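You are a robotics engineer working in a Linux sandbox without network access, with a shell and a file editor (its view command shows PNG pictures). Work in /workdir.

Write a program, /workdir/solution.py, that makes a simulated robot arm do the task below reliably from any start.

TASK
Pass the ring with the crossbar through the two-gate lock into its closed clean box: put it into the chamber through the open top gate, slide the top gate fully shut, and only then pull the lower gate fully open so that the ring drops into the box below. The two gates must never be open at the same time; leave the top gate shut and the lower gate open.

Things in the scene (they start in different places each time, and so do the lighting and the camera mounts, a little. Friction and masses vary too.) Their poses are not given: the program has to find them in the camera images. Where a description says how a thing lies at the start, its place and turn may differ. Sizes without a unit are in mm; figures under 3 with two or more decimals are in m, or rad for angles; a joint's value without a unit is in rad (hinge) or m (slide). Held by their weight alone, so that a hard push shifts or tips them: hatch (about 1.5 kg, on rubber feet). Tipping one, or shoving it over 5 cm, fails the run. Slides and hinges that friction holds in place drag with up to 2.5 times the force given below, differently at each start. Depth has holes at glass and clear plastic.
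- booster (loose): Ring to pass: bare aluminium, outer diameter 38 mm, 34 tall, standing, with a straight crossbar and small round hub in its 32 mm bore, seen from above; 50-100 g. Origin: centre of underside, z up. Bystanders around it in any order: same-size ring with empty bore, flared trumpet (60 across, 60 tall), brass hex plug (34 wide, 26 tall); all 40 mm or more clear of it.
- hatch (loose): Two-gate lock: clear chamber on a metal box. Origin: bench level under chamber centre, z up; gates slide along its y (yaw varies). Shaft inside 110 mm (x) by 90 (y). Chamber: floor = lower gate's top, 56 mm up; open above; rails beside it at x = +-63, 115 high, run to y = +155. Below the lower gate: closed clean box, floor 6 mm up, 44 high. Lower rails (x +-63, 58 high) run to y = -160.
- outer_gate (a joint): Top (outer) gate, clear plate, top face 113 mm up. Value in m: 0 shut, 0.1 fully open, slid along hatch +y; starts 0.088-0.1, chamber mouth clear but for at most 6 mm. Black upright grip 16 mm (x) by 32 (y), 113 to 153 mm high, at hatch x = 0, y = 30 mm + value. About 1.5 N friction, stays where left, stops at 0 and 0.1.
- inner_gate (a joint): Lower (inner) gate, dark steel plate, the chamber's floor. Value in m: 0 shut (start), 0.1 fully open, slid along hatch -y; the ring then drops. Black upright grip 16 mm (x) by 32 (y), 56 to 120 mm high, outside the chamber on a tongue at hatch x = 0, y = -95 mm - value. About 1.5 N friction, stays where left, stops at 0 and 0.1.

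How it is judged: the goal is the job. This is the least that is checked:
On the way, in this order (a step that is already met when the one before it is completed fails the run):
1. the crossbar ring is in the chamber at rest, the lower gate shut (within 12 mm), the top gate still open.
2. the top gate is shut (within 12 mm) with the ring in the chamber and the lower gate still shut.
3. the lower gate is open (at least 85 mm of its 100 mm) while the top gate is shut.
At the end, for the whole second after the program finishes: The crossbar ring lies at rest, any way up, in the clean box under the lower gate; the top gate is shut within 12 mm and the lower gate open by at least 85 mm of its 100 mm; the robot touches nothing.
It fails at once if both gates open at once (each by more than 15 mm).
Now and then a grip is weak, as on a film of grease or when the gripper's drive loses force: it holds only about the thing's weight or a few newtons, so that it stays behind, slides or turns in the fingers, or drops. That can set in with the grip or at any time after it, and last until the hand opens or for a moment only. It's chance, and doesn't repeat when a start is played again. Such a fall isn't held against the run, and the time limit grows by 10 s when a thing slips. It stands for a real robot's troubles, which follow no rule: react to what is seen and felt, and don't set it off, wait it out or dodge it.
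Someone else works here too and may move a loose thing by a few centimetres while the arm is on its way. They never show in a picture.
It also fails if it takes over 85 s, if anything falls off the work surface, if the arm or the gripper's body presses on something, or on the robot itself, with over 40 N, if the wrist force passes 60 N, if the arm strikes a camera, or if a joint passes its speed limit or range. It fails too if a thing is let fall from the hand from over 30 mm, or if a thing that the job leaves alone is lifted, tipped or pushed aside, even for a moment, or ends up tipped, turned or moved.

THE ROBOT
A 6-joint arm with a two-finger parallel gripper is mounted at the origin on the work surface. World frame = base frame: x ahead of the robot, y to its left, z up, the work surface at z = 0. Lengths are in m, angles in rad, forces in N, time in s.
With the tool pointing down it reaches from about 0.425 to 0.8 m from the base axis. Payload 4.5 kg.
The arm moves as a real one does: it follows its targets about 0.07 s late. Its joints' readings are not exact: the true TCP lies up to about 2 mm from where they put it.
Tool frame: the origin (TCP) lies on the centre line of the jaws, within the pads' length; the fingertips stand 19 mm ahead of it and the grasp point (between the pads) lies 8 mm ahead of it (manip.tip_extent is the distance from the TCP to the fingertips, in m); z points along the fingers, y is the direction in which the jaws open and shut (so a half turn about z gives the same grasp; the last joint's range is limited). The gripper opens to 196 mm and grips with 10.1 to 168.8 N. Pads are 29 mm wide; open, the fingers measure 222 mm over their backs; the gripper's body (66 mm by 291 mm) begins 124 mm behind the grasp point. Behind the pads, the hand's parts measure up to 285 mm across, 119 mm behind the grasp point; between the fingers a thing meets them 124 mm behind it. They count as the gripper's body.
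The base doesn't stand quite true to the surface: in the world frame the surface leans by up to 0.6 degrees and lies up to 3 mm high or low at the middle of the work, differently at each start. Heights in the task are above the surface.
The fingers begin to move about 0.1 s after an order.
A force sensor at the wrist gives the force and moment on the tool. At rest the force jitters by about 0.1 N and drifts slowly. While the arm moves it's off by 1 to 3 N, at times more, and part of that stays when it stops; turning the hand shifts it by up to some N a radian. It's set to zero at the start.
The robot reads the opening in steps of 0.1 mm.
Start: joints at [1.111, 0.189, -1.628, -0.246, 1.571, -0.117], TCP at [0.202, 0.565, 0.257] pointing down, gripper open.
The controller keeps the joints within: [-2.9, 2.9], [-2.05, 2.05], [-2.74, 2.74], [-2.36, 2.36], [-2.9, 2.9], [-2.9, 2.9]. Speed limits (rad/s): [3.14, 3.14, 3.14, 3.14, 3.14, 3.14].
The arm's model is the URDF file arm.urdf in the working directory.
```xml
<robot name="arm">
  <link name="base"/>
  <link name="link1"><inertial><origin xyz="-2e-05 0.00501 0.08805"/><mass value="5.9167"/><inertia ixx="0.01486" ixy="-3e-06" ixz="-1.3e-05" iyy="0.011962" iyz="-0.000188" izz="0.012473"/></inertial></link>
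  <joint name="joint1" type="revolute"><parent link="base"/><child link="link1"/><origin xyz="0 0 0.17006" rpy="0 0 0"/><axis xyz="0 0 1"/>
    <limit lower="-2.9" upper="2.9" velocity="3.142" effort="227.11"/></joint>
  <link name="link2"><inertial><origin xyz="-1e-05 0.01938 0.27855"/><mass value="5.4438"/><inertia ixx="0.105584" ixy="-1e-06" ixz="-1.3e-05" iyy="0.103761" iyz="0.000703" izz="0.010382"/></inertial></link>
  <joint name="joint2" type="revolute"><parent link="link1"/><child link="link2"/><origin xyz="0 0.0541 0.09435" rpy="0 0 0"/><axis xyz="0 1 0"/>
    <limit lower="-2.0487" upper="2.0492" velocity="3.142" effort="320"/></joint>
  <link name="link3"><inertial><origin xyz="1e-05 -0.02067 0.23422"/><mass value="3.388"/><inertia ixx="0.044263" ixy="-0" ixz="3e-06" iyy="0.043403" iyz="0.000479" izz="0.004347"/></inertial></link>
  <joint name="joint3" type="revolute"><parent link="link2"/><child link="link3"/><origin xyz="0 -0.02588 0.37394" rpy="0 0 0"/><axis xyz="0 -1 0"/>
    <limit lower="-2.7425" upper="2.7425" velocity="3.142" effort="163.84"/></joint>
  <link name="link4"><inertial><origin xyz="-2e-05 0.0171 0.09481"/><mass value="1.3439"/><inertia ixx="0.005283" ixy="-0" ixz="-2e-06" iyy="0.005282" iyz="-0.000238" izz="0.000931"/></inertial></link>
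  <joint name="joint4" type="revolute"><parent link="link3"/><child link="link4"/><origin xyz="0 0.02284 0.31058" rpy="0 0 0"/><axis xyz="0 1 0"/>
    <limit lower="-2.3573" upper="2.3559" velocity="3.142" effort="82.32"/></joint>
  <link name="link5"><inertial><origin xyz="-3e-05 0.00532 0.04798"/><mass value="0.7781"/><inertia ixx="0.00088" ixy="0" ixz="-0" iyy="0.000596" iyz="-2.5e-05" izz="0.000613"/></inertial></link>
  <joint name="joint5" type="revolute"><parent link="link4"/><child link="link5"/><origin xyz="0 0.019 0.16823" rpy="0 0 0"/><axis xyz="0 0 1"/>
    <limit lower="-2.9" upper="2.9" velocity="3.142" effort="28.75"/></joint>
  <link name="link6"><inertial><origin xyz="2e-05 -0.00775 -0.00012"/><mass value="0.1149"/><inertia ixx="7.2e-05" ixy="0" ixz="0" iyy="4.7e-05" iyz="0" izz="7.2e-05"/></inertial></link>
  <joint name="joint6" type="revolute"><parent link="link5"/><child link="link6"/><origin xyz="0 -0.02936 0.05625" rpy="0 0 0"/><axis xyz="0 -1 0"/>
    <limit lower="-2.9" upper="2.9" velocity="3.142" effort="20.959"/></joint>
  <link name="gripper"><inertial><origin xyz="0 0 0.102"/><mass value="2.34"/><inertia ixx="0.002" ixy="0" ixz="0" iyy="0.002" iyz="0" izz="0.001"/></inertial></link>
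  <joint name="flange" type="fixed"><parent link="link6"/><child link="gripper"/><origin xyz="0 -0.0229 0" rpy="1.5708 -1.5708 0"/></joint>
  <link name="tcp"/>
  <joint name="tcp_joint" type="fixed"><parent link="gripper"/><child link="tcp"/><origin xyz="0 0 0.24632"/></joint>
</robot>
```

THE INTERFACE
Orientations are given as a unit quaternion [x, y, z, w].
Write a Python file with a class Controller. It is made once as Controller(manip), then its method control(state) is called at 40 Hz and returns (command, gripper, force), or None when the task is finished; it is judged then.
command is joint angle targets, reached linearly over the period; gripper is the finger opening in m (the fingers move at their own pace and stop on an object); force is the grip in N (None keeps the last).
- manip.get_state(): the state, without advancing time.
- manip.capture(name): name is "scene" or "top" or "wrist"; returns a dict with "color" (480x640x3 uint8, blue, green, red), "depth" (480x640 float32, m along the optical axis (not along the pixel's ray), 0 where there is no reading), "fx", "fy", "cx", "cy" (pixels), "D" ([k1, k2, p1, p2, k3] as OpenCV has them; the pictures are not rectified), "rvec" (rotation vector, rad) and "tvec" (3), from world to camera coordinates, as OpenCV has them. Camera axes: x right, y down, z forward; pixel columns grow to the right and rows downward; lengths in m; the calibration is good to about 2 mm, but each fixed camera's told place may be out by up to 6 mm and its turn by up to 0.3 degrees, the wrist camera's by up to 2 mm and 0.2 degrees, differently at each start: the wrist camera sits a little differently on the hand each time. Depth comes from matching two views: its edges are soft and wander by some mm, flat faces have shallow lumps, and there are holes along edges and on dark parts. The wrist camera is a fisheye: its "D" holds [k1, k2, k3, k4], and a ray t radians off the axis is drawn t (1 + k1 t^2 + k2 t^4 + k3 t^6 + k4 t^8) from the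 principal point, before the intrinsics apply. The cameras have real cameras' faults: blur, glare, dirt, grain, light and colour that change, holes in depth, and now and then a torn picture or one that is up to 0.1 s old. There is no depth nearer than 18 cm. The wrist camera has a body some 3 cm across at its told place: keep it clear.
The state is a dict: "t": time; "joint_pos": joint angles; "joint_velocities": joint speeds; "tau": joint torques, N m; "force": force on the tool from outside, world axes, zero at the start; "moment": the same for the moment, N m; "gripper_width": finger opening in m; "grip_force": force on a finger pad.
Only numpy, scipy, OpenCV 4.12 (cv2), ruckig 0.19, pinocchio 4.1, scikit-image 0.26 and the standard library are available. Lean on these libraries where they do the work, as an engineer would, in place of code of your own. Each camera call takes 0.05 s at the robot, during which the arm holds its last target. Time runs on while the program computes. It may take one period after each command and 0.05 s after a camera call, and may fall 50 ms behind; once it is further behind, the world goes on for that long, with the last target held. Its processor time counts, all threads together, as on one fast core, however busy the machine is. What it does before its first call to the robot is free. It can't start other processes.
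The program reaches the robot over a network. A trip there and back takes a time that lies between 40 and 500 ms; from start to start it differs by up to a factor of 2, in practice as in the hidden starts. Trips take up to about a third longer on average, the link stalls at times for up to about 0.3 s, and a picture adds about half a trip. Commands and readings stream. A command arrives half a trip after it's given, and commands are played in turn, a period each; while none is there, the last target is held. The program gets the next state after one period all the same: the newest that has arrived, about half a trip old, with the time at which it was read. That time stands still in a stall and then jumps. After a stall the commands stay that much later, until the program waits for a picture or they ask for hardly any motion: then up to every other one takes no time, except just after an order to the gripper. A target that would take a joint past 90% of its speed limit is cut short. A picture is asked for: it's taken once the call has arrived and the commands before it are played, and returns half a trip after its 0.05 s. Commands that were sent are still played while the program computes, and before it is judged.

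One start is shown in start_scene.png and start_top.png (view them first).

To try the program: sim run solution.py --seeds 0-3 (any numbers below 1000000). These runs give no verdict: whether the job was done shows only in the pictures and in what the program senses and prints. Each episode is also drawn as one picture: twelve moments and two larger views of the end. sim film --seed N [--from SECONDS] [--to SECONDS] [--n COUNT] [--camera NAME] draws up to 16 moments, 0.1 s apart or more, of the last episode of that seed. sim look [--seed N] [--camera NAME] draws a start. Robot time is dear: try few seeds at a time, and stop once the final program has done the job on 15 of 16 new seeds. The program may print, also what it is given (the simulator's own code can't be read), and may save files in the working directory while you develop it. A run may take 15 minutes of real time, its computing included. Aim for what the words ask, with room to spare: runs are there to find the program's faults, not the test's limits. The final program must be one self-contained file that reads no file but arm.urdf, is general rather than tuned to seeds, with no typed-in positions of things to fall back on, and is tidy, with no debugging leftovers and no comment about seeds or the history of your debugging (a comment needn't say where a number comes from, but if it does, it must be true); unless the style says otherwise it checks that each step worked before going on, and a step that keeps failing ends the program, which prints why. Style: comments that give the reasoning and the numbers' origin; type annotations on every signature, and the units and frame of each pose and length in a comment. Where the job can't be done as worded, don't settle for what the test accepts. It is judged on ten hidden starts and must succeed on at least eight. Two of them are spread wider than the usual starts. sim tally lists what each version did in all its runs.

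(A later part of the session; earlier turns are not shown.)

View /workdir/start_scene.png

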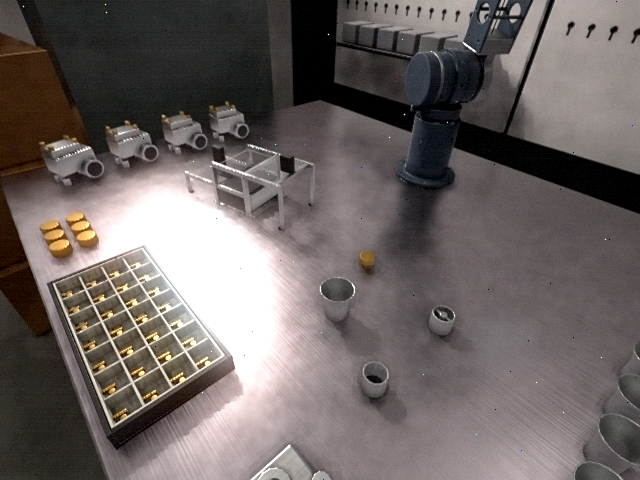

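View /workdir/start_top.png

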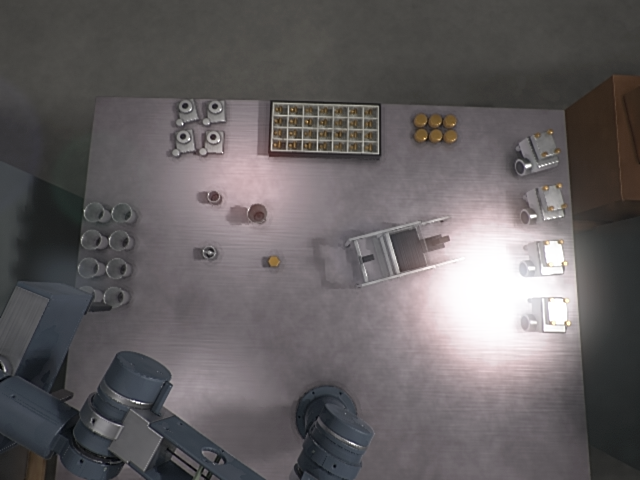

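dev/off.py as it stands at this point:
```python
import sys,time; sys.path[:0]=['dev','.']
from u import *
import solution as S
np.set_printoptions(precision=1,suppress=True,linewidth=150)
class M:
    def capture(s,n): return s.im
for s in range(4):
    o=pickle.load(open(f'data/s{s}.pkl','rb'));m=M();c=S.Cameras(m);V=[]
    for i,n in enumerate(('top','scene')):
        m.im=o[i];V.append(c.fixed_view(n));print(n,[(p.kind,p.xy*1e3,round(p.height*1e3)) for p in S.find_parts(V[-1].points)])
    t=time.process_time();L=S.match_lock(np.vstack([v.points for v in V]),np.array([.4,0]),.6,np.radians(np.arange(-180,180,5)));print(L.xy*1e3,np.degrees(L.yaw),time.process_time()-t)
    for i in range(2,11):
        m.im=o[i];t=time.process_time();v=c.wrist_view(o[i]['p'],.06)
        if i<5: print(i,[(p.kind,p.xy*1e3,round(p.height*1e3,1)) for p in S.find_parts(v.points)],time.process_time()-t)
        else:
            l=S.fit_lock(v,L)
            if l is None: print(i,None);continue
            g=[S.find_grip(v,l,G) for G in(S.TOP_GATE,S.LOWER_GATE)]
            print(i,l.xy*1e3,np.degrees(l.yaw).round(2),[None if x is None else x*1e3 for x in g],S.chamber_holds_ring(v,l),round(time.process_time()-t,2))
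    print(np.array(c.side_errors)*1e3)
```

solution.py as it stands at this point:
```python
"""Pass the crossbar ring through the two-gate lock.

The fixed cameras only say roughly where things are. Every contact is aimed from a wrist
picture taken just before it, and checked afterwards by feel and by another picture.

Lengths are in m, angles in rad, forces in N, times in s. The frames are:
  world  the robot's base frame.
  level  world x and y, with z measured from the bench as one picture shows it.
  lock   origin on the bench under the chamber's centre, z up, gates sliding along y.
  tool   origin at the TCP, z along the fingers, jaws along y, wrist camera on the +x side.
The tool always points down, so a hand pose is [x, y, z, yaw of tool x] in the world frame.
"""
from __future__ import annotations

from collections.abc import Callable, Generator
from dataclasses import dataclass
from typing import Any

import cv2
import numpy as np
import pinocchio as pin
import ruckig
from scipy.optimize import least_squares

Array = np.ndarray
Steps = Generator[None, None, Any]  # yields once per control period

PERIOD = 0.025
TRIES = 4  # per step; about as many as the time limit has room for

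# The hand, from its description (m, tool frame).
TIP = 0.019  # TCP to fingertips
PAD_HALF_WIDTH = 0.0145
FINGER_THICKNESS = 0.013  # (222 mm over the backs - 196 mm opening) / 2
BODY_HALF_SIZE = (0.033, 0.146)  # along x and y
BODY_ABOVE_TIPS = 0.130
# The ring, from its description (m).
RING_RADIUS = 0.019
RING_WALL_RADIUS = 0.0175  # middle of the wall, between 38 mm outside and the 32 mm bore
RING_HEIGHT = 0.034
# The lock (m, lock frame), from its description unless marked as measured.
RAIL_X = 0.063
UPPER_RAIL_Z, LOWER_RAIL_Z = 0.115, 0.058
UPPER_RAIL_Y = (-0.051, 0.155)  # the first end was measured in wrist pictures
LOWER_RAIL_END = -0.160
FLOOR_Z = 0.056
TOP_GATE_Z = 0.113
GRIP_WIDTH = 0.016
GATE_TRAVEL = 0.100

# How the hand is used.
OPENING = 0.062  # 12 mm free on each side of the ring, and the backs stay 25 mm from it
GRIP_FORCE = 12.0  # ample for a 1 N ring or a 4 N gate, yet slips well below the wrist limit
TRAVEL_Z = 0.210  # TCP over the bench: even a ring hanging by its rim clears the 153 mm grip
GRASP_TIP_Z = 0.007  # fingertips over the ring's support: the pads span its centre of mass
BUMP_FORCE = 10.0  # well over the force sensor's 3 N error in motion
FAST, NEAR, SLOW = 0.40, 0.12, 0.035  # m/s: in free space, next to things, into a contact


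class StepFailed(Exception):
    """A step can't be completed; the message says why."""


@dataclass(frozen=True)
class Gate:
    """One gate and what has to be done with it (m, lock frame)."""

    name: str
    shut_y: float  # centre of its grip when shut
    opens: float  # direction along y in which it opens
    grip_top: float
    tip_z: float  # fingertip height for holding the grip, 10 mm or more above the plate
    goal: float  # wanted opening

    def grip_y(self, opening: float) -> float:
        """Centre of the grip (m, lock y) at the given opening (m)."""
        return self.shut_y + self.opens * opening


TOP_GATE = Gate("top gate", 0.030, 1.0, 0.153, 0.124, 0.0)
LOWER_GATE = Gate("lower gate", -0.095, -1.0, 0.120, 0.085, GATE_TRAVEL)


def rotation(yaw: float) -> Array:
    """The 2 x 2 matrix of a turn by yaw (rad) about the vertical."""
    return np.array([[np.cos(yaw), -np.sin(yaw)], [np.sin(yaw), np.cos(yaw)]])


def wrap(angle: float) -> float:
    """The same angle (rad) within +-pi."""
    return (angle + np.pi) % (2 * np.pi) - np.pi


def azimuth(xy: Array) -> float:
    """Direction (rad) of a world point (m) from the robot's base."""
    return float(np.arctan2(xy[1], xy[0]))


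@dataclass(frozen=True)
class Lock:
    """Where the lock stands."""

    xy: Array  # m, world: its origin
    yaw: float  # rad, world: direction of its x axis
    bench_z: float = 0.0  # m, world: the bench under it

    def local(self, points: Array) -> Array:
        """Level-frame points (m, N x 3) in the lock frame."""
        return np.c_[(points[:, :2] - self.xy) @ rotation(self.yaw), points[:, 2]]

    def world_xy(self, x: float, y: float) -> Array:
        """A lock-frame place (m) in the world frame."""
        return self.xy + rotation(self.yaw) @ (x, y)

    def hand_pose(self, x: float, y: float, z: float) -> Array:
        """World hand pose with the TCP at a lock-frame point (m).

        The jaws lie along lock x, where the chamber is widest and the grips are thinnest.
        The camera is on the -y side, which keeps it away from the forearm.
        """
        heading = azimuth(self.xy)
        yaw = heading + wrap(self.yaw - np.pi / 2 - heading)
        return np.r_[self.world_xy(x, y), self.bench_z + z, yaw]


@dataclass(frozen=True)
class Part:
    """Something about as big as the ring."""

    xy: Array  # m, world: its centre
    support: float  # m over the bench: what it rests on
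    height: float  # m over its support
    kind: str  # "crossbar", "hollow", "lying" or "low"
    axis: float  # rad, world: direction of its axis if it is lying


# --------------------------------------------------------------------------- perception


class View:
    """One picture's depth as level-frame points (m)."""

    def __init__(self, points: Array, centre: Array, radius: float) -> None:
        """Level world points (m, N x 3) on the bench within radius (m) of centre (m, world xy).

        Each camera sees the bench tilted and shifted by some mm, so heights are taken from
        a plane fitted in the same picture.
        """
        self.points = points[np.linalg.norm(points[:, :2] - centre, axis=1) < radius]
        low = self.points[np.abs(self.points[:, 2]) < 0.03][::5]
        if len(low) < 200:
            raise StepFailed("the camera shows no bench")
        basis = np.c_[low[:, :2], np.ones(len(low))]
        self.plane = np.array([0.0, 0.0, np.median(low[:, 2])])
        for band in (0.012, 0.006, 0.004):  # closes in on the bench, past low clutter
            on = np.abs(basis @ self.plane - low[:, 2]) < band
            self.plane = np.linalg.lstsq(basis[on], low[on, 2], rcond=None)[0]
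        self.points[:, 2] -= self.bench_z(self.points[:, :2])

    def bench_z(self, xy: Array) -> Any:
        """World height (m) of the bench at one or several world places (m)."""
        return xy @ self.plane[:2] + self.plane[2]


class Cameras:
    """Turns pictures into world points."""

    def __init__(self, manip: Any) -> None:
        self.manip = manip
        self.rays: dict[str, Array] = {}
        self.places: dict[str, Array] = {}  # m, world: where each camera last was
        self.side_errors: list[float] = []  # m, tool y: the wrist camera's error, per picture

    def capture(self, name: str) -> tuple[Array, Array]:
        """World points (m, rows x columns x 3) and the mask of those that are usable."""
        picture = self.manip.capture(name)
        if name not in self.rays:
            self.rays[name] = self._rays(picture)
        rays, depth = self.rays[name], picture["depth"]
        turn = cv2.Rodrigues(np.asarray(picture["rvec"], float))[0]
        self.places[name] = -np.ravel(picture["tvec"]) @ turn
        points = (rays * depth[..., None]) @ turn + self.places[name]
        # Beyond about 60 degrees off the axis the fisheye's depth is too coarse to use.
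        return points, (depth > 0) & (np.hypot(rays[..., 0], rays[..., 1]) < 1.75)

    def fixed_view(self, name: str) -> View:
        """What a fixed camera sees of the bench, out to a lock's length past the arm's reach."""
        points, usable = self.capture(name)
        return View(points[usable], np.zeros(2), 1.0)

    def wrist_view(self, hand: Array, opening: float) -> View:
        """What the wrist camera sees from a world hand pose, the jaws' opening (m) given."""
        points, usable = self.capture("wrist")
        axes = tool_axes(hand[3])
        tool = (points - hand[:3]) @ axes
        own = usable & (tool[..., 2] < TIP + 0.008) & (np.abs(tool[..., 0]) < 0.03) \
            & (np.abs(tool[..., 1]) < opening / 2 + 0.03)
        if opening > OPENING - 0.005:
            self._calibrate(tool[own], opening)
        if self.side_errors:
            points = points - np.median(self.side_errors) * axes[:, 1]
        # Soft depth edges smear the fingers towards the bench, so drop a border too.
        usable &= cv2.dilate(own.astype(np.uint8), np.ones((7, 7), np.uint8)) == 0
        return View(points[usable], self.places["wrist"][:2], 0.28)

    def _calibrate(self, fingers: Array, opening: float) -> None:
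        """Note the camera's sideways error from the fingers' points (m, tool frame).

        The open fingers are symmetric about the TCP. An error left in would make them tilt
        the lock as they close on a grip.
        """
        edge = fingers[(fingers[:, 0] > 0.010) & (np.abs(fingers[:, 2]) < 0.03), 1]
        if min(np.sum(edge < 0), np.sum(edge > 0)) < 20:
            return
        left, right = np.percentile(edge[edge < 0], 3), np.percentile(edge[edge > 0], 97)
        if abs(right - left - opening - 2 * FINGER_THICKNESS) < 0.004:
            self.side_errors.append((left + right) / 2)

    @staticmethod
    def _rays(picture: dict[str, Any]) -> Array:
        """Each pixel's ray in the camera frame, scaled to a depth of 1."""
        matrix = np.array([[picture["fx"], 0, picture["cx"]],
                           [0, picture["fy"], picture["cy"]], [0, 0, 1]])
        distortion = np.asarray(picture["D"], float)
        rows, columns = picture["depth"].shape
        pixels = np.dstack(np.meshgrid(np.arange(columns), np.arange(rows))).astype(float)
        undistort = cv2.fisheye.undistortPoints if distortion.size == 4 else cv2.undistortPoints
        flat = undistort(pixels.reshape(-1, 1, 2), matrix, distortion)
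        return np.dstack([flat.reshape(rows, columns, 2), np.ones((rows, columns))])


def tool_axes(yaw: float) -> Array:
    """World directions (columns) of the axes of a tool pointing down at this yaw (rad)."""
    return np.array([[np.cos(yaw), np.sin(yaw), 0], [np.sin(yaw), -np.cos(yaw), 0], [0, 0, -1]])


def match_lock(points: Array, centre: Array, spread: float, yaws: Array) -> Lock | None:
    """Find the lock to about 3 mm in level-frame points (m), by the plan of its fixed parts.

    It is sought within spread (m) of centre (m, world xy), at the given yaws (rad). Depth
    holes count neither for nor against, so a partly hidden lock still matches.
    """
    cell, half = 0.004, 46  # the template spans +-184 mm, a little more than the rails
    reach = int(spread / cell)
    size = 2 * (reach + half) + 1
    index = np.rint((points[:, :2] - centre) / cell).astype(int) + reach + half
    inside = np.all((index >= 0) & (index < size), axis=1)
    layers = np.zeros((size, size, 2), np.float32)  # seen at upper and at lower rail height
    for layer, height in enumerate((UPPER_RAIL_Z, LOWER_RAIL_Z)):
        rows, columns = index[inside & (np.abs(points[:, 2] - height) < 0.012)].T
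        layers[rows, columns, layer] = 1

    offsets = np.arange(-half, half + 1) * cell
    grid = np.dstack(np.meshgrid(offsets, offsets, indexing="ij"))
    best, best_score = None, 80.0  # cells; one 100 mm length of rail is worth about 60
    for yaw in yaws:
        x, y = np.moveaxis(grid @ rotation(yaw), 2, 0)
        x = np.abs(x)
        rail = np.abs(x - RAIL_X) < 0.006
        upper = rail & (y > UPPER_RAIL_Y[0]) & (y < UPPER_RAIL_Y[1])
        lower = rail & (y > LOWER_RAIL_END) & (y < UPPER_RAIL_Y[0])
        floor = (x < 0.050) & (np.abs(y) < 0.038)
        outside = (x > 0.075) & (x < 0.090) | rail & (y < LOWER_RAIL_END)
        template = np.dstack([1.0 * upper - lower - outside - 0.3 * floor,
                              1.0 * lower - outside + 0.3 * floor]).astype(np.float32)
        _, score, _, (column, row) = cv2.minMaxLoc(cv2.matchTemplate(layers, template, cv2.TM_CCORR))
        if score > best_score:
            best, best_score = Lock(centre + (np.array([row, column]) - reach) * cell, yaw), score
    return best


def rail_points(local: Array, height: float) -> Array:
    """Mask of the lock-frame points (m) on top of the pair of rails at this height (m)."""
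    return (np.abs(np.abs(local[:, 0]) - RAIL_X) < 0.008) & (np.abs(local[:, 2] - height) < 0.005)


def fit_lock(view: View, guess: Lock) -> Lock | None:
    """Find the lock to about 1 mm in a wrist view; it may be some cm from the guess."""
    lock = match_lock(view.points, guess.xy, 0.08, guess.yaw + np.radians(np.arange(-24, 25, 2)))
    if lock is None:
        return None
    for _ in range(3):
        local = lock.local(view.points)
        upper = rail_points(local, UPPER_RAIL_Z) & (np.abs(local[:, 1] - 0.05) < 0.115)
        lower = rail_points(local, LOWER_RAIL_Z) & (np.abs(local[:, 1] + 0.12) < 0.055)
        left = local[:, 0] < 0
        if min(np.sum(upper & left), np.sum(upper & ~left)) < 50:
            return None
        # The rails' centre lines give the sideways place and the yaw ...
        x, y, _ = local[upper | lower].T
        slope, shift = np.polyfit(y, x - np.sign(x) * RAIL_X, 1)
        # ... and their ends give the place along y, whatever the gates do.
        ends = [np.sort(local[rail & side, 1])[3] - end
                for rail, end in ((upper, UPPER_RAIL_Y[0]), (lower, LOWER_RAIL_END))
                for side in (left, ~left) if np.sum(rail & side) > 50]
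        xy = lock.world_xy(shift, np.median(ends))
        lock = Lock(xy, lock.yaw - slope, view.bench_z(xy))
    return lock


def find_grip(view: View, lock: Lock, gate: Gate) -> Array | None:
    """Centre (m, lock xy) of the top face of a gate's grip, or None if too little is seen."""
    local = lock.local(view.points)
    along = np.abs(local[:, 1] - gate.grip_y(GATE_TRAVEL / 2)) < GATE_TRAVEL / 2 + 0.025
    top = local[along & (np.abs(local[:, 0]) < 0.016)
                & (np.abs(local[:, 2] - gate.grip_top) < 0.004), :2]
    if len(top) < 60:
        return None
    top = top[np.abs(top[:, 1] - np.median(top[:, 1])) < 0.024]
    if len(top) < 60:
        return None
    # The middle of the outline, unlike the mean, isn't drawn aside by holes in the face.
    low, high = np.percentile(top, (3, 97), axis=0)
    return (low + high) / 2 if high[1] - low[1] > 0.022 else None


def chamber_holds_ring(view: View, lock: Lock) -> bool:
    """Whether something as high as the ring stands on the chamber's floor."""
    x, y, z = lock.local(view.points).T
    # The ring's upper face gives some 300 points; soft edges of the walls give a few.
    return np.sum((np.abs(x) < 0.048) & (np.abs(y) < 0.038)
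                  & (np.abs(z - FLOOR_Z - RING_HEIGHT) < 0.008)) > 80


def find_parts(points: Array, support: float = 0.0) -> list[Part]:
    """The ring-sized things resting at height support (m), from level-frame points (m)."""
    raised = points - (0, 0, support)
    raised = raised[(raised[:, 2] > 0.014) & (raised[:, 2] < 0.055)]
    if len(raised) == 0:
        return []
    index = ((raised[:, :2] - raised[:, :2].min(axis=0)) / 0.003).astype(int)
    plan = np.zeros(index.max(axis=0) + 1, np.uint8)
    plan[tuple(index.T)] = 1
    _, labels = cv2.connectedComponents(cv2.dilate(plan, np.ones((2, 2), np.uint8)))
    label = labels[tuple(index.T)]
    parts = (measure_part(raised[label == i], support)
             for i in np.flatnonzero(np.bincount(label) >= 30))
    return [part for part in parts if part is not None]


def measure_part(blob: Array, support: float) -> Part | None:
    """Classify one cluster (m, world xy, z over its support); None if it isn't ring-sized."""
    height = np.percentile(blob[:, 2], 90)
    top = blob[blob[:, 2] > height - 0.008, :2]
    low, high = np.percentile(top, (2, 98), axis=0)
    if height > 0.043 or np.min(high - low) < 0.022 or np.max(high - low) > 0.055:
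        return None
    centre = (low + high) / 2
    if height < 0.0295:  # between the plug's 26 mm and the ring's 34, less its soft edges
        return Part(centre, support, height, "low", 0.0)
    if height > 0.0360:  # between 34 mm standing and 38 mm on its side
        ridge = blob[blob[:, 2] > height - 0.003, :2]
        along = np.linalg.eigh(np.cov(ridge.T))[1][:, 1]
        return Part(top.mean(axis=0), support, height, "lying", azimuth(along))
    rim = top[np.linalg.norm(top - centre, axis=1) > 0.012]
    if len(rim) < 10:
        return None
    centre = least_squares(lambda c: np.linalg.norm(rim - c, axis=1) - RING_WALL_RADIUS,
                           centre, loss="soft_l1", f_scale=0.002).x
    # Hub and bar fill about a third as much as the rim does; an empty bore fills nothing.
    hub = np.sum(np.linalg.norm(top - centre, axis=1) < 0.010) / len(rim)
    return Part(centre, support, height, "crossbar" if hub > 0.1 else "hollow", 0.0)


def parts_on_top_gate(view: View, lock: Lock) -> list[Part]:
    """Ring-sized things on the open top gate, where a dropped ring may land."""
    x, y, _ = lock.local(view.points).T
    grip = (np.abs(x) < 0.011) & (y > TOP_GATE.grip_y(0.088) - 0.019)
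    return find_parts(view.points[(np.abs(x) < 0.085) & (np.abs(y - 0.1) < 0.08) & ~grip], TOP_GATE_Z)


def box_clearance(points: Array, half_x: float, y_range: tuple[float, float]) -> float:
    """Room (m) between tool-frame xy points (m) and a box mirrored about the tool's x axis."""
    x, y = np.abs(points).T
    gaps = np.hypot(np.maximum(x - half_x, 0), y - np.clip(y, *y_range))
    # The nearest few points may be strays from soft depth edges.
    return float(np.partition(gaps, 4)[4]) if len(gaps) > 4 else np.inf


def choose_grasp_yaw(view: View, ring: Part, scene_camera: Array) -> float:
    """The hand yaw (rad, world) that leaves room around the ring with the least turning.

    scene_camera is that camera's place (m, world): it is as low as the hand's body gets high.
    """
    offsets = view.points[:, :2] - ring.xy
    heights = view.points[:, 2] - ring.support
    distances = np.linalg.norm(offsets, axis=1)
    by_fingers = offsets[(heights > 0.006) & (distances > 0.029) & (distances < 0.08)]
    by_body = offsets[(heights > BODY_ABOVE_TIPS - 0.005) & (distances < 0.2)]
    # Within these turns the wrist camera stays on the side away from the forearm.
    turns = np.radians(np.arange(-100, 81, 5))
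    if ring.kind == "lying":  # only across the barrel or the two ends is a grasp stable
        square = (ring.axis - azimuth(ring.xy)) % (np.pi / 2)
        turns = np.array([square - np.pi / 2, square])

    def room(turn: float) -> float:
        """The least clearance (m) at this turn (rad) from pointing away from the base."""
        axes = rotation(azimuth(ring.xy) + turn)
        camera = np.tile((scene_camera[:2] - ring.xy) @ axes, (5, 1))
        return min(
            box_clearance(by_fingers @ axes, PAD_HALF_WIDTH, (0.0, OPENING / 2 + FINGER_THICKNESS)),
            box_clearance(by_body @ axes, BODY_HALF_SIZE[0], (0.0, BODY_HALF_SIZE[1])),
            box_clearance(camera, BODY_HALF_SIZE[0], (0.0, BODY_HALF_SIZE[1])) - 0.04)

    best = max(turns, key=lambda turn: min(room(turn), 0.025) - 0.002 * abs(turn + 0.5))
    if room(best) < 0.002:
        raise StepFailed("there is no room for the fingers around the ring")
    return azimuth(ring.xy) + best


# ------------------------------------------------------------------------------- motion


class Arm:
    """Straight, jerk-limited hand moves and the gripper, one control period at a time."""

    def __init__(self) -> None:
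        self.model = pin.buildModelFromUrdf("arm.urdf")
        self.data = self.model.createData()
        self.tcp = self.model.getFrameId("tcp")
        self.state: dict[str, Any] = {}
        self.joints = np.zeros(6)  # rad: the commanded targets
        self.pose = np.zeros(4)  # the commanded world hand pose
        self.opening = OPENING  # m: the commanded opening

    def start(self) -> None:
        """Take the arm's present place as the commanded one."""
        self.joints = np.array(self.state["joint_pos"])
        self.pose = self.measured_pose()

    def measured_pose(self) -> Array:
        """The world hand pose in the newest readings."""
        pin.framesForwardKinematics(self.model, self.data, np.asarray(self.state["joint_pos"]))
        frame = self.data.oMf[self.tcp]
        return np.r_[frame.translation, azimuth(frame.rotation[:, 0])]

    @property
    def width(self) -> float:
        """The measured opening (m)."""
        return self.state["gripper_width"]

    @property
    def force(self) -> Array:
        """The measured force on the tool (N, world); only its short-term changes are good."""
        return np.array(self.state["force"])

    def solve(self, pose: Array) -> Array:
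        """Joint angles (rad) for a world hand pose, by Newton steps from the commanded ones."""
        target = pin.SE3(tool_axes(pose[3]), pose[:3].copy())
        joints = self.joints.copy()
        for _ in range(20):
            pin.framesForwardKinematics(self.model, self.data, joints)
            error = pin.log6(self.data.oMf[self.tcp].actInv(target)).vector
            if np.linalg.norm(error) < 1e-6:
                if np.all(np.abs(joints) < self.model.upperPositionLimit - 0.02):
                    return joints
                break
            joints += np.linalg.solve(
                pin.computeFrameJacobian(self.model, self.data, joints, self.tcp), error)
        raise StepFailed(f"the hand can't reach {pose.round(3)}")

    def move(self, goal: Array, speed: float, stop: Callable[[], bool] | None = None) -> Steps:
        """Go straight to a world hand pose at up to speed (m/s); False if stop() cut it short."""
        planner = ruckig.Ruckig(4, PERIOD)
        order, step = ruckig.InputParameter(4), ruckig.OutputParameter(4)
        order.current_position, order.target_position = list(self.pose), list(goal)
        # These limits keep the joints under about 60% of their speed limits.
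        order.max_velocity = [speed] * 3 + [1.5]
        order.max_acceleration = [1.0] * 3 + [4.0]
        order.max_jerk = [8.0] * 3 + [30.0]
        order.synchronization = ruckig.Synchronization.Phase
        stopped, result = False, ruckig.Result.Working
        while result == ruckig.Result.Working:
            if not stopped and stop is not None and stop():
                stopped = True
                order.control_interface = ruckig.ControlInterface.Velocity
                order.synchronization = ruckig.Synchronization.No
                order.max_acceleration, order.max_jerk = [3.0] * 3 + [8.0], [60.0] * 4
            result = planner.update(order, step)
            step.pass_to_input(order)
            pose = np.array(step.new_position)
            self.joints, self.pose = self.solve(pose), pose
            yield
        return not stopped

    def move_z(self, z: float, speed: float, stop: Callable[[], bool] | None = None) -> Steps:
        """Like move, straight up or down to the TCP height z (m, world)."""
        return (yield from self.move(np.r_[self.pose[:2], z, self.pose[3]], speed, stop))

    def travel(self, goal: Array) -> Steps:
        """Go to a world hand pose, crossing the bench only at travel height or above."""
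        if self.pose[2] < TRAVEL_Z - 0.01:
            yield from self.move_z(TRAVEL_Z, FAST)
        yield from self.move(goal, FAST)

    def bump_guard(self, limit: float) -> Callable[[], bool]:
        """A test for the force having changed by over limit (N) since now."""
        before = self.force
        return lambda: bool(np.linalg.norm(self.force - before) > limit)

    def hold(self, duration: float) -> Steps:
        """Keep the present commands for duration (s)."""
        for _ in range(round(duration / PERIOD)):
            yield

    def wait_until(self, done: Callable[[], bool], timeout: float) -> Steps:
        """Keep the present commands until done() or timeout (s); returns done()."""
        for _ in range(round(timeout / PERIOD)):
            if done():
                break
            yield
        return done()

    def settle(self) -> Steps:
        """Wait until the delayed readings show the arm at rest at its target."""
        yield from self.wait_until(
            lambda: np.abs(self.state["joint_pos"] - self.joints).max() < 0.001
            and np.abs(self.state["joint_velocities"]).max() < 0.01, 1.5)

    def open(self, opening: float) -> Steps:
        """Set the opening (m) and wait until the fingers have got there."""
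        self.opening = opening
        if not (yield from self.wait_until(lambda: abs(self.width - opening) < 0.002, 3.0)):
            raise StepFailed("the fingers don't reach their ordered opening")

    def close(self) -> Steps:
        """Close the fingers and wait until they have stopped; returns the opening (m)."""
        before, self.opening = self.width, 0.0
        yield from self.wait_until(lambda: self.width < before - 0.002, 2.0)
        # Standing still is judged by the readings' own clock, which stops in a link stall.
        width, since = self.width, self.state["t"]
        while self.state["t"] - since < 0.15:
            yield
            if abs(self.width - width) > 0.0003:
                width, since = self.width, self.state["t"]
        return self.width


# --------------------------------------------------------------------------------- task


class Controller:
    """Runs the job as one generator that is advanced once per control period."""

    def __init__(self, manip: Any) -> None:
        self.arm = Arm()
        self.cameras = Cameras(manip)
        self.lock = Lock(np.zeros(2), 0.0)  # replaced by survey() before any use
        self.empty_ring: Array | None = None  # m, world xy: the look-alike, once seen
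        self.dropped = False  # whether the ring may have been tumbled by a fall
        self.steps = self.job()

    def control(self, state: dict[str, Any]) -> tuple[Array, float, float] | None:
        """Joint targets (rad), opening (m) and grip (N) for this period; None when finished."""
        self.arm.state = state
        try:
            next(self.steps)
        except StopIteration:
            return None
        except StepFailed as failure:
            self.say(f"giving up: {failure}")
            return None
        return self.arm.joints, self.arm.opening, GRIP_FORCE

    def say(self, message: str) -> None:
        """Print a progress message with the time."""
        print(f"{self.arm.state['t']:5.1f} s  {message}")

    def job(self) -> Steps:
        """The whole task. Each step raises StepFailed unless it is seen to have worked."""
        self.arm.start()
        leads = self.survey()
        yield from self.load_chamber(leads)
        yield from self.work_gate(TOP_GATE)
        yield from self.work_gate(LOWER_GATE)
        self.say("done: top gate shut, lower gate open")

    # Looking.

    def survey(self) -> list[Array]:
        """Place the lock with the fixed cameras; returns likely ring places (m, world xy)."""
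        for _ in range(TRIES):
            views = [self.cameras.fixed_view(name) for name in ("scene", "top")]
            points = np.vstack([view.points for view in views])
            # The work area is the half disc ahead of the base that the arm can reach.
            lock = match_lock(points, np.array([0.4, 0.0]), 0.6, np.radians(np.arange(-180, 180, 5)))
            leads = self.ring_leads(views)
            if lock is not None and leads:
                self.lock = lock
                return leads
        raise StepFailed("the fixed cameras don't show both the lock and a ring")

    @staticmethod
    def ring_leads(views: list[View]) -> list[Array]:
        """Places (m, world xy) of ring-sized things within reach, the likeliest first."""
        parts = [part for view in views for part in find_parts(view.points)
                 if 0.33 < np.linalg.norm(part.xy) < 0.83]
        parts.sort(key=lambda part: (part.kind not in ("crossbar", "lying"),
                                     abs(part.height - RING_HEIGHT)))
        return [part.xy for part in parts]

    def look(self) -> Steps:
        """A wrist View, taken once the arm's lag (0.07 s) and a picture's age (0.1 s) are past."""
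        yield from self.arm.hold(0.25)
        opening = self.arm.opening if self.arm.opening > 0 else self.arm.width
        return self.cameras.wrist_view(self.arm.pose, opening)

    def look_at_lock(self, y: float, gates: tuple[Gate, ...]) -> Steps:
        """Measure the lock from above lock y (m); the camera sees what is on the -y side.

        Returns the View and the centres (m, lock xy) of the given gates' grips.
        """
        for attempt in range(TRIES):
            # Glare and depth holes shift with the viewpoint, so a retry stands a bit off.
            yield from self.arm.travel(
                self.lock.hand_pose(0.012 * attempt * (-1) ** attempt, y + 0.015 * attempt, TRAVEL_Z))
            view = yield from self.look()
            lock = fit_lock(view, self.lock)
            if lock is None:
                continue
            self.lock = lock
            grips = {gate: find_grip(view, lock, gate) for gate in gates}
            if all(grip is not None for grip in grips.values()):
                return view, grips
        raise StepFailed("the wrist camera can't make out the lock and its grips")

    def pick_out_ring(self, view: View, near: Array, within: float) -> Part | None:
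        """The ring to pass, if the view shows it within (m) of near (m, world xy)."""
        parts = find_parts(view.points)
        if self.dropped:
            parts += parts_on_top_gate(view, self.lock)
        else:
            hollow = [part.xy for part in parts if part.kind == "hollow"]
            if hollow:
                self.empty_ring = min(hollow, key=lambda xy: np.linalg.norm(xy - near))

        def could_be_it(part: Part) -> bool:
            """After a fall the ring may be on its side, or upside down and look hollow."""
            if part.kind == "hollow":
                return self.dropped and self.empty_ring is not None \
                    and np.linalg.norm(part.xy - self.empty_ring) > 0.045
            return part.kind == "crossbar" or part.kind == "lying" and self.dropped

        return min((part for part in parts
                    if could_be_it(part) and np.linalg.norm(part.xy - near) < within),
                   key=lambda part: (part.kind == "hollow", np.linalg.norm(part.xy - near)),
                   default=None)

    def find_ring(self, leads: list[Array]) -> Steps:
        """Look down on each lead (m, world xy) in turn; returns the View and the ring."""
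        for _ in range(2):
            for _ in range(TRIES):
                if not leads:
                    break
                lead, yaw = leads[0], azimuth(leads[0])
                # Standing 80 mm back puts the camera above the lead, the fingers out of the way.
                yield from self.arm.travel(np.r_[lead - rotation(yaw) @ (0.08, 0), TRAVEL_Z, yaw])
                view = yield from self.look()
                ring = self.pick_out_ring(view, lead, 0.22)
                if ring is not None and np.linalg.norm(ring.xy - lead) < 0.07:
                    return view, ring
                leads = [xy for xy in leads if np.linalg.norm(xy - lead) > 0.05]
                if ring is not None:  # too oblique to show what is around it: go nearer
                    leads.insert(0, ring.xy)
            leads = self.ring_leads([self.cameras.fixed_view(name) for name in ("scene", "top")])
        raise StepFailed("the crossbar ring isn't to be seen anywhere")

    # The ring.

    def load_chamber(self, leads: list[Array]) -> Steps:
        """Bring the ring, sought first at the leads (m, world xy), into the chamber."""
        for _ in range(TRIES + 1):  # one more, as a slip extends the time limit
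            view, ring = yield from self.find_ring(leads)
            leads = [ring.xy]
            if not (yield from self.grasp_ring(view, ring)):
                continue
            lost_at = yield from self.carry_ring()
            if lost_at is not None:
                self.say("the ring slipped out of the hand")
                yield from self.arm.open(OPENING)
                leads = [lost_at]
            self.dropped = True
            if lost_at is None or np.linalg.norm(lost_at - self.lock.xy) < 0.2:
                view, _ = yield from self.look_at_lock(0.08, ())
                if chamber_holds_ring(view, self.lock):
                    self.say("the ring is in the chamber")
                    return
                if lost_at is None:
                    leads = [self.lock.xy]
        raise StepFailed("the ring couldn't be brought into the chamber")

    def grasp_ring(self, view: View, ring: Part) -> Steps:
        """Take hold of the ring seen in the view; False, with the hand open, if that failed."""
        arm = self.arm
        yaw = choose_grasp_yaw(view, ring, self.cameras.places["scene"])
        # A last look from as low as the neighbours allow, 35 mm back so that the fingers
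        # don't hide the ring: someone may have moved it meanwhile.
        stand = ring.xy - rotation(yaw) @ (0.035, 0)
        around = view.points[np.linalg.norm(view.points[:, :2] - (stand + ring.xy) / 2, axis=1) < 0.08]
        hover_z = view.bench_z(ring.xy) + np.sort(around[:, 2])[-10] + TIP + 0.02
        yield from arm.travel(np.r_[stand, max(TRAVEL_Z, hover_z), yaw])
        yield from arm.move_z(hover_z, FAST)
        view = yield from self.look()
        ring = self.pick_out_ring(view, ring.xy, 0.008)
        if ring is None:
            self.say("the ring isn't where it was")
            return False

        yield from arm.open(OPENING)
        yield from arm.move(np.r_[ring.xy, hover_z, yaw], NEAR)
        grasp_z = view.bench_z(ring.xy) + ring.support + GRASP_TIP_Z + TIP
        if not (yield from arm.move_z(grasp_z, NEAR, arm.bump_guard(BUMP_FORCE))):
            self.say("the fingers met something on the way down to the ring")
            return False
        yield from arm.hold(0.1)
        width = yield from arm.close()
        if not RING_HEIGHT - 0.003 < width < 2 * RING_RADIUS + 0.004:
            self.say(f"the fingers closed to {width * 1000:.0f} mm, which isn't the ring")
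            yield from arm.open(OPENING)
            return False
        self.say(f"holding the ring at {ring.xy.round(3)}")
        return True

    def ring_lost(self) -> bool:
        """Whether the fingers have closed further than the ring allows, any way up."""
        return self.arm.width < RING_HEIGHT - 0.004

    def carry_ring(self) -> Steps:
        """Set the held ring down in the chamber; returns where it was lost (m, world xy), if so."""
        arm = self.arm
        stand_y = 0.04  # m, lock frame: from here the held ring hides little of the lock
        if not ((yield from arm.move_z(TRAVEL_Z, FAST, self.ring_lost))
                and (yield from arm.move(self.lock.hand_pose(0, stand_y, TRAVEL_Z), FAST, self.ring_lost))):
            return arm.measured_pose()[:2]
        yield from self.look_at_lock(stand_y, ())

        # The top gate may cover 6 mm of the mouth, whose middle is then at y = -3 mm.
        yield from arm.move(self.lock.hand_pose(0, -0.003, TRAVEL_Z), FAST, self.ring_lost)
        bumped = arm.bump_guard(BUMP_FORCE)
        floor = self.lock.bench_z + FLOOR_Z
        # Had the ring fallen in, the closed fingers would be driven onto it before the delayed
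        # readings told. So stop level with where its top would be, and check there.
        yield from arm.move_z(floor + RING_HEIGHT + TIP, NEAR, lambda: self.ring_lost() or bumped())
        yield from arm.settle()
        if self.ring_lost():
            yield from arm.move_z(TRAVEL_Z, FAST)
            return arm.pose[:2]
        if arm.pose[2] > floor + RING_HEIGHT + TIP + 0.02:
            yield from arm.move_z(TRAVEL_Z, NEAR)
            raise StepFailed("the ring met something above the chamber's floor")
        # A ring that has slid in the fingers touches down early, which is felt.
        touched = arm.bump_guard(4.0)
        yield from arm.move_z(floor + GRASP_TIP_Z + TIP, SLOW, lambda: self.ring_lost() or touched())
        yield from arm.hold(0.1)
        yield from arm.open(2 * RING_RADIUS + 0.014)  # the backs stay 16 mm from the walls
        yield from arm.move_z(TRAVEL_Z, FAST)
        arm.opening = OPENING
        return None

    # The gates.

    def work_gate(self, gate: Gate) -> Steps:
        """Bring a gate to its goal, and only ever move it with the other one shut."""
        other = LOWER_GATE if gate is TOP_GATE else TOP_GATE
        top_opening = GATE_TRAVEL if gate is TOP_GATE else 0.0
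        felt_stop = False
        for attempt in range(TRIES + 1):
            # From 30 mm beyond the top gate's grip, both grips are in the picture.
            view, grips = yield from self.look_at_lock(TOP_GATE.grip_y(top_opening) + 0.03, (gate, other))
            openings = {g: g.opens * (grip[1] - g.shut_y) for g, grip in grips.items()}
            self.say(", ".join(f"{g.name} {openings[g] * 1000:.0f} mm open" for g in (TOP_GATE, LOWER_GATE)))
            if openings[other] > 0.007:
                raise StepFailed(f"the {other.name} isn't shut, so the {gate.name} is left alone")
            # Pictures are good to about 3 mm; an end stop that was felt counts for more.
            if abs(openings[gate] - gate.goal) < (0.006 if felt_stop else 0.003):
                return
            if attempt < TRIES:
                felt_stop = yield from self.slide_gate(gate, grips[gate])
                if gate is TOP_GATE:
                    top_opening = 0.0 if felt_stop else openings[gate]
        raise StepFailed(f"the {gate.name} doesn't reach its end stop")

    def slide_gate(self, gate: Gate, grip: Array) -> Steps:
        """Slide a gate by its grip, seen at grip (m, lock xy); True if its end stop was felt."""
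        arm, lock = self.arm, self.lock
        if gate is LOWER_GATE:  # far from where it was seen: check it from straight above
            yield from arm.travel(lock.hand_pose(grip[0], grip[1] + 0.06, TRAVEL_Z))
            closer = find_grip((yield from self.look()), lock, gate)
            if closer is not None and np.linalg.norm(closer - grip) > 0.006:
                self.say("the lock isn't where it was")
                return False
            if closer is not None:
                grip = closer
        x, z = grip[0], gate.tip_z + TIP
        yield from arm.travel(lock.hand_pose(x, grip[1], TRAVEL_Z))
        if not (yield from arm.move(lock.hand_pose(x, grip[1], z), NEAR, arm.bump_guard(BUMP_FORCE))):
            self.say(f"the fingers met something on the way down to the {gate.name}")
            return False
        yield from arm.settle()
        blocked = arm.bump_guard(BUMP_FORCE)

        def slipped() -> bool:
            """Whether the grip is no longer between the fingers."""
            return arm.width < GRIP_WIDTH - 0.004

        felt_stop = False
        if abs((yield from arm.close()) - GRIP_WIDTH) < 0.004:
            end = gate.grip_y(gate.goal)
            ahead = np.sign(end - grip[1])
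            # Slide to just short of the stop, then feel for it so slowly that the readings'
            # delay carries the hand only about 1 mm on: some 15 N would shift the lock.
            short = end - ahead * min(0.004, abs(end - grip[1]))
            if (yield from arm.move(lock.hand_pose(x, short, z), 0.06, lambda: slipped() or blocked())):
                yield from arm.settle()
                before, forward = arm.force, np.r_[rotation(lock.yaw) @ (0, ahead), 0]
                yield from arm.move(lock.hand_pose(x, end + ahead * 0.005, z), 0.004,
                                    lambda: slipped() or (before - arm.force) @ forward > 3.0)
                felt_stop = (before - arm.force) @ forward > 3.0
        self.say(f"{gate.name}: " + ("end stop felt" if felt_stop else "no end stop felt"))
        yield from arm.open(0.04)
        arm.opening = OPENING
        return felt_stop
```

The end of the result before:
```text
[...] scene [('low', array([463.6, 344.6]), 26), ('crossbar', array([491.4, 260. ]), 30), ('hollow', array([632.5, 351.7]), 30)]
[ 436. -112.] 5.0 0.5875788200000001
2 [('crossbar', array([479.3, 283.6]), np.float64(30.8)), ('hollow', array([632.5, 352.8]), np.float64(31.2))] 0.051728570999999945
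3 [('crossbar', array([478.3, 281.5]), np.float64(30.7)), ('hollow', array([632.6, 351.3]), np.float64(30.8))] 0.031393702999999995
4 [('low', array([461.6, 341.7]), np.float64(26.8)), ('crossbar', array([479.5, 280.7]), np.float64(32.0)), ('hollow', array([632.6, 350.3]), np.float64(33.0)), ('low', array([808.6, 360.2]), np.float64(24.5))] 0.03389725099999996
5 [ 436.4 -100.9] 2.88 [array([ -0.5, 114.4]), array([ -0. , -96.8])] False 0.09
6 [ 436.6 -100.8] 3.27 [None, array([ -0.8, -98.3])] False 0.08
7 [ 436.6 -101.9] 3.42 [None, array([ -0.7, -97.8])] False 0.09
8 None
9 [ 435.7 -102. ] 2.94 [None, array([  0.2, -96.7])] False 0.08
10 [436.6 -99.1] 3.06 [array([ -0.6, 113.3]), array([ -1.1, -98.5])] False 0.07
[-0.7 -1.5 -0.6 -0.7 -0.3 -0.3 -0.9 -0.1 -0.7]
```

```bash
cd /workdir; python3 - <<'E'
import re
s=open('solution.py').read()
a=s.index("    height = np.percentile(blob[:, 2], 90)");b=s.index("def parts_on_top_gate")
s=s[:a]+'''    height = np.percentile(blob[:, 2], 95)
    top = blob[blob[:, 2] > height - 0.009]
    low, high = np.percentile(top[:, :2], (2, 98), axis=0)
    if height > 0.043 or np.min(high - low) < 0.022 or np.max(high - low) > 0.055:
        return None
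    centre = (low + high) / 2
    if height > 0.0365:  # between 34 mm standing and 38 mm on its side
        ridge = top[top[:, 2] > height - 0.003, :2]
        along = np.linalg.eigh(np.cov(ridge.T))[1][:, 1]
        return Part(top[:, :2].mean(axis=0), support, height, "lying", azimuth(along))
    rim = top[np.linalg.norm(top[:, :2] - centre, axis=1) > 0.012, :2]
    if len(rim) < 10:
        return None
    centre = least_squares(lambda c: np.linalg.norm(rim - c, axis=1) - RING_WALL_RADIUS,
                           centre, loss="soft_l1", f_scale=0.002).x
    hub = top[np.linalg.norm(top[:, :2] - centre, axis=1) < 0.010, 2]
    if len(hub) < 0.1 * len(rim):  # hub and bar fill about a third as much as the rim does
        kind = "hollow" if height > 0.027 else "low"
    else:  # the plug is filled too, but 26 mm high where the hub measures about 32
        kind = "crossbar" if np.percentile(hub, 75) > 0.029 else "low"
    print('   DBG',kind,round(height*1e3,1),round(len(hub)/len(rim),2),len(hub) and np.percentile(hub,75).round(4))
    return Part(centre, support, height, kind, 0.0)


'''+s[b:]
s=s.replace("        xy = lock.world_xy(shift","        if _==2: print('   DBG',np.array(ends)*1e3)\n        xy = lock.world_xy(shift")
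open('solution.py','w').write(s)
E
python3 dev/off.py | cut -c1-120 | grep -v 'low 2[0-4]'; sed -i '/DBG/d' solution.py
```

```text
   DBG low 28.0 1.48 0.026
   DBG low 27.9 0.62 0.0249
   DBG low 26.2 0.32 0.0257
top [('low', array([472.5, 215.2]), 28), ('low', array([586.5, 240.8]), 23), ('low', array([597.1, 393.1]), 28), ('low',
   DBG low 25.8 0.48 0.0244
   DBG hollow 29.8 0.01 0.0217
   DBG crossbar 31.2 0.33 0.0307
scene [('low', array([458.2, 207.3]), 26), ('hollow', array([577.7, 238.9]), 30), ('crossbar', array([590.7, 386.2]), 31
[ 588. -164.] -14.999999999999998 0.548856155
   DBG hollow 29.3 0.0 0
   DBG crossbar 32.2 0.38 0.031
2 [('hollow', array([579.3, 243. ]), np.float64(29.3)), ('crossbar', array([593. , 389.7]), np.float64(32.2))] 0.0562172
   DBG low 27.2 0.82 0.0266
   DBG hollow 30.8 0.0 0
   DBG crossbar 30.4 0.33 0.0304
3 [('low', array([463.7, 207.7]), np.float64(27.2)), ('hollow', array([580.3, 242.1]), np.float64(30.8)), ('crossbar', a
   DBG low 27.2 0.98 0.0266
   DBG hollow 34.1 0.0 0
4 [('low', array([465.1, 210.3]), np.float64(27.2)), ('hollow', array([580.4, 241.6]), np.float64(34.1))] 0.029799337000
Traceback (most recent call last):
  File "/workdir/dev/off.py", line 16, in <module>
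    l=S.fit_lock(v,L)
  File "/workdir/solution.py", line 296, in fit_lock
    if _==2: print('   DBG',np.array(ends)*1e3)
       ^^^^
ValueError: The truth value of an array with more than one element is ambiguous. Use a.any() or a.all()
```

```bash
cd /workdir; cp solution.py /tmp/keep.py; sed -i "s/^        xy = lock.world_xy(shift/        print('   DBG',np.array(ends)*1e3)\n&/; s/^    return Part(centre, support, height, kind, 0.0)/    print('   DBP',kind,round(height*1e3,1),round(len(hub)\/len(rim),2),len(hub) and np.percentile(hub,75).round(4))\n&/" solution.py
python3 dev/off.py | cut -c1-120 | grep -v 'low 2[0-4]' | awk '/DBG/{l=$0;next} /^(5|6|7|9|10) /{print $0,l;next} /DBP/{print}'; cp /tmp/keep.py solution.py
```

```text
   DBP low 28.0 1.48 0.026
   DBP low 27.9 0.62 0.0249
   DBP low 26.2 0.32 0.0257
   DBP low 25.8 0.48 0.0244
   DBP hollow 29.8 0.01 0.0217
   DBP crossbar 31.2 0.33 0.0307
   DBP hollow 29.3 0.0 0
   DBP crossbar 32.2 0.38 0.031
   DBP low 27.2 0.82 0.0266
   DBP hollow 30.8 0.0 0
   DBP crossbar 30.4 0.33 0.0304
   DBP low 27.2 0.98 0.0266
   DBP hollow 34.1 0.0 0
5 [ 592.1 -157.3] -16.56 [array([  0. , 124.5]), array([ -0. , -96.1])] False 0.1    DBG [-1.  -1.1  0.9  1.5]
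6 [ 592.5 -156.8] -16.56 [None, array([ -0. , -96.9])] False 0.09    DBG [ 0.2 -1.1 -0.1  1.8]
7 [ 593.  -156.4] -16.6 [None, array([ -0. , -97.5])] False 0.09    DBG [-1.2 -1.9  1.4  1.2]
9 [ 592.1 -156.4] -16.74 [None, array([ -0. , -96.6])] False 0.08    DBG [-1.6 -1.9  8.9  1.6]
10 [ 593.5 -153.6] -16.56 [array([ -0.3, 121.2]), array([ -0.2, -99.2])] False 0.07    DBG [-3.3  0.7 10.6 -0.7]
   DBP low 25.8 0.49 0.0248
   DBP low 28.1 0.5 0.0275
   DBP low 25.1 0.2 0.0197
   DBP hollow 31.1 0.05 0.0283
   DBP low 27.0 0.56 0.0259
   DBP low 16.2 1.04 0.0157
   DBP crossbar 32.5 0.42 0.0321
   DBP hollow 30.5 0.0 0
   DBP crossbar 32.0 0.47 0.0315
   DBP hollow 32.2 0.0 0
   DBP crossbar 33.4 0.4 0.0322
5 [444.4 -29.6] 15.31 [array([  0.3, 116.8]), array([  0.9, -96.2])] False 0.11    DBG [-2.  -2.4  2.   3.6]
6 [445.2 -30.5] 15.33 [None, array([  0.2, -96.9])] False 0.1    DBG [-0.1 -0.6  0.4  0.1]
7 [445.7 -31.3] 15.24 [None, array([  0.3, -96.2])] False 0.08    DBG [-0.7 -1.2  1.7  0.7]
9 [444.3 -31.1] 15.26 [None, array([  0.7, -96.3])] False 0.09    DBG [-0.7  0.7  3.9 -0.7]
10 [444.5 -28.1] 15.33 [array([ -0.1, 115.6]), array([  0.1, -98.5])] False 0.09    DBG [-0.9 -2.   1.   0.9]
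   DBP crossbar 30.2 0.29 0.0302
   DBP hollow 29.7 0.01 0.0214
   DBP crossbar 31.3 0.28 0.0297
   DBP low 27.5 0.71 0.0268
   DBP hollow 31.7 0.0 0
   DBP crossbar 31.3 0.32 0.0311
   DBP low 26.8 1.08 0.0263
   DBP hollow 30.0 0.0 0
   DBP crossbar 32.3 0.36 0.0312
   DBP low 27.2 1.25 0.0265
   DBP hollow 32.1 0.0 0
   DBP crossbar 32.5 0.28 0.0316
   DBP low 27.2 1.12 0.0265
5 [604.4 -89.6] -14.3 [array([ -0. , 118.8]), array([  1. , -97.9])] False 0.08    DBG [-0.5 -2.5  1.7  0.5]
6 [604.4 -90.9] -14.27 [None, array([  0.7, -96.8])] False 0.08    DBG [-0.9 -1.9  0.5  2. ]
7 [604.7 -92. ] -14.27 [None, array([  0.9, -98.1])] False 0.07    DBG [-1.  -1.5  0.9  2.3]
9 [603.3 -90. ] -14.34 [None, array([  0.1, -98.3])] False 0.07    DBG [-1.6 -2.1  1.7  1.6]
10 [604.5 -88. ] -14.16 [array([  0.4, 116.8]), array([  0.4, -98.2])] False 0.07    DBG [-0.4 -2.1  1.9  0.4]
   DBP low 26.1 1.5 0.0249
   DBP low 25.3 0.96 0.0222
   DBP low 26.1 0.96 0.0222
   DBP low 26.2 0.62 0.0261
   DBP crossbar 30.4 0.2 0.0296
   DBP hollow 30.9 0.0 0
   DBP crossbar 31.4 0.32 0.0308
   DBP hollow 32.0 0.0 0
   DBP crossbar 31.2 0.35 0.0309
   DBP hollow 31.3 0.0 0
   DBP low 27.0 0.78 0.0267
   DBP crossbar 32.5 0.38 0.0316
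   DBP hollow 33.6 0.0 0
5 [ 436.4 -100.9] 2.88 [array([ -0.5, 114.4]), array([ -0. , -96.8])] False 0.07    DBG [-0.3 -2.6  1.6  0.3]
6 [ 436.6 -100.8] 3.27 [None, array([ -0.8, -98.3])] False 0.08    DBG [-1.4 -4.1  2.7  1.4]
7 [ 436.6 -101.9] 3.42 [None, array([ -0.7, -97.8])] False 0.08    DBG [-1.  -2.3  1.5  1. ]
9 [ 435.7 -102. ] 2.94 [None, array([  0.2, -96.7])] False 0.07    DBG [-1.5 -2.   3.4  1.5]
10 [436.6 -99.1] 3.06 [array([ -0.6, 113.3]), array([ -1.1, -98.5])] False 0.07    DBG [-1.3 -1.3  2.8  1.3]
```

```bash
cd /workdir; python3 - <<'E'
s=open('solution.py').read()
def r(a,b):
    global s
    assert s.count(a)==1,a
    s=s.replace(a,b)
r("(-0.051, 0.155)","(-0.053, 0.155)")
r("""whatever the gates do.
        ends = [np.sort(local[rail & side, 1])[3] - end
""","""whatever the gates do. Soft depth
        # edges were measured to take about 3 mm off each end.
        ends = [np.sort(local[rail & side, 1])[3] - 0.003 - end
""")
r("np.percentile(hub, 75) > 0.029 ","np.percentile(hub, 75) > 0.0285 ")
r("measures about 32","measures about 31")
open('solution.py','w').write(s)
E
cat > dev/mk.py <<'E'
import sys
s=open('solution.py').read()
s+='''
import pickle
_C=Controller
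class _M:
    def __init__(s,m): s.m=m; s.pics=[]
    def capture(s,n):
        im=s.m.capture(n); s.pics.append(dict(im,name=n,p=s.c.arm.pose.copy(),w=s.c.arm.opening or s.c.arm.width,t=s.c.arm.state['t'],lock=(s.c.lock.xy,s.c.lock.yaw,s.c.lock.bench_z))); return im
class Controller(_C):
    def __init__(s,m):
        s.M=_M(m); s.M.c=s; s.log=[]; super().__init__(s.M)
    def control(s,st):
        try: r=super().control(st)
        except Exception:
            import traceback; traceback.print_exc(); r=None
        s.log.append(np.r_[st['t'],s.arm.pose,s.arm.measured_pose(),st['force'],st['gripper_width'],st['grip_force'],s.arm.opening])
        if r is None:
            k=int(s.M.pics[0]['color'].sum())%100000
            pickle.dump((s.M.pics,np.array(s.log),(s.lock.xy,s.lock.yaw)),open(f'data/r{k}.pkl','wb')); print('saved',k)
        return r
'''
if len(sys.argv)>1: s+=open(sys.argv[1]).read()
open('dev/run.py','w').write(s)
E
python3 dev/mk.py; sim run dev/run.py --seeds 0-1
```

```text
seed 0: ran (56.36 s, 0.97 s of it while the program computed)
  peaks (forces smoothed over 0.04 s; joint_speed as a share of its limit): {'wrist_N': 12.97, 'joint_speed': 0.5}
  printed:
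      8.4 s  holding the ring at [0.594 0.388]
     17.2 s  the ring is in the chamber
     18.4 s  top gate 94 mm open, lower gate 1 mm open
     22.6 s  top gate: no end stop felt
     24.9 s  top gate 20 mm open, lower gate -2 mm open
     32.1 s  top gate: no end stop felt
     34.2 s  top gate -0 mm open, lower gate -1 mm open
     35.3 s  top gate -2 mm open, lower gate -1 mm open
     41.4 s  lower gate: no end stop felt
     44.1 s  top gate -1 mm open, lower gate 69 mm open
     51.9 s  lower gate: no end stop felt
     54.6 s  top gate -3 mm open, lower gate 101 mm open
     54.6 s  done: top gate shut, lower gate open
    saved 96185
seed 1: ran (43.13 s, 0.82 s of it while the program computed)
  peaks (forces smoothed over 0.04 s; joint_speed as a share of its limit): {'wrist_N': 19.07, 'joint_speed': 0.41}
  printed:
      9.2 s  holding the ring at [0.531 0.307]
     17.5 s  the ring is in the chamber
     18.9 s  top gate 88 mm open, lower gate -0 mm open
     26.8 s  top gate: no end stop felt
     29.3 s  top gate -1 mm open, lower gate 1 mm open
     30.6 s  top gate -2 mm open, lower gate -1 mm open
     38.7 s  lower gate: end stop felt
     41.4 s  top gate -3 mm open, lower gate 100 mm open
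     41.4 s  done: top gate shut, lower gate open
    saved 95874
seed 0 drawn, picture: /workdir/pics/film_7_0.png
seed 1 drawn, picture: /workdir/pics/film_7_1.png
2 run
```

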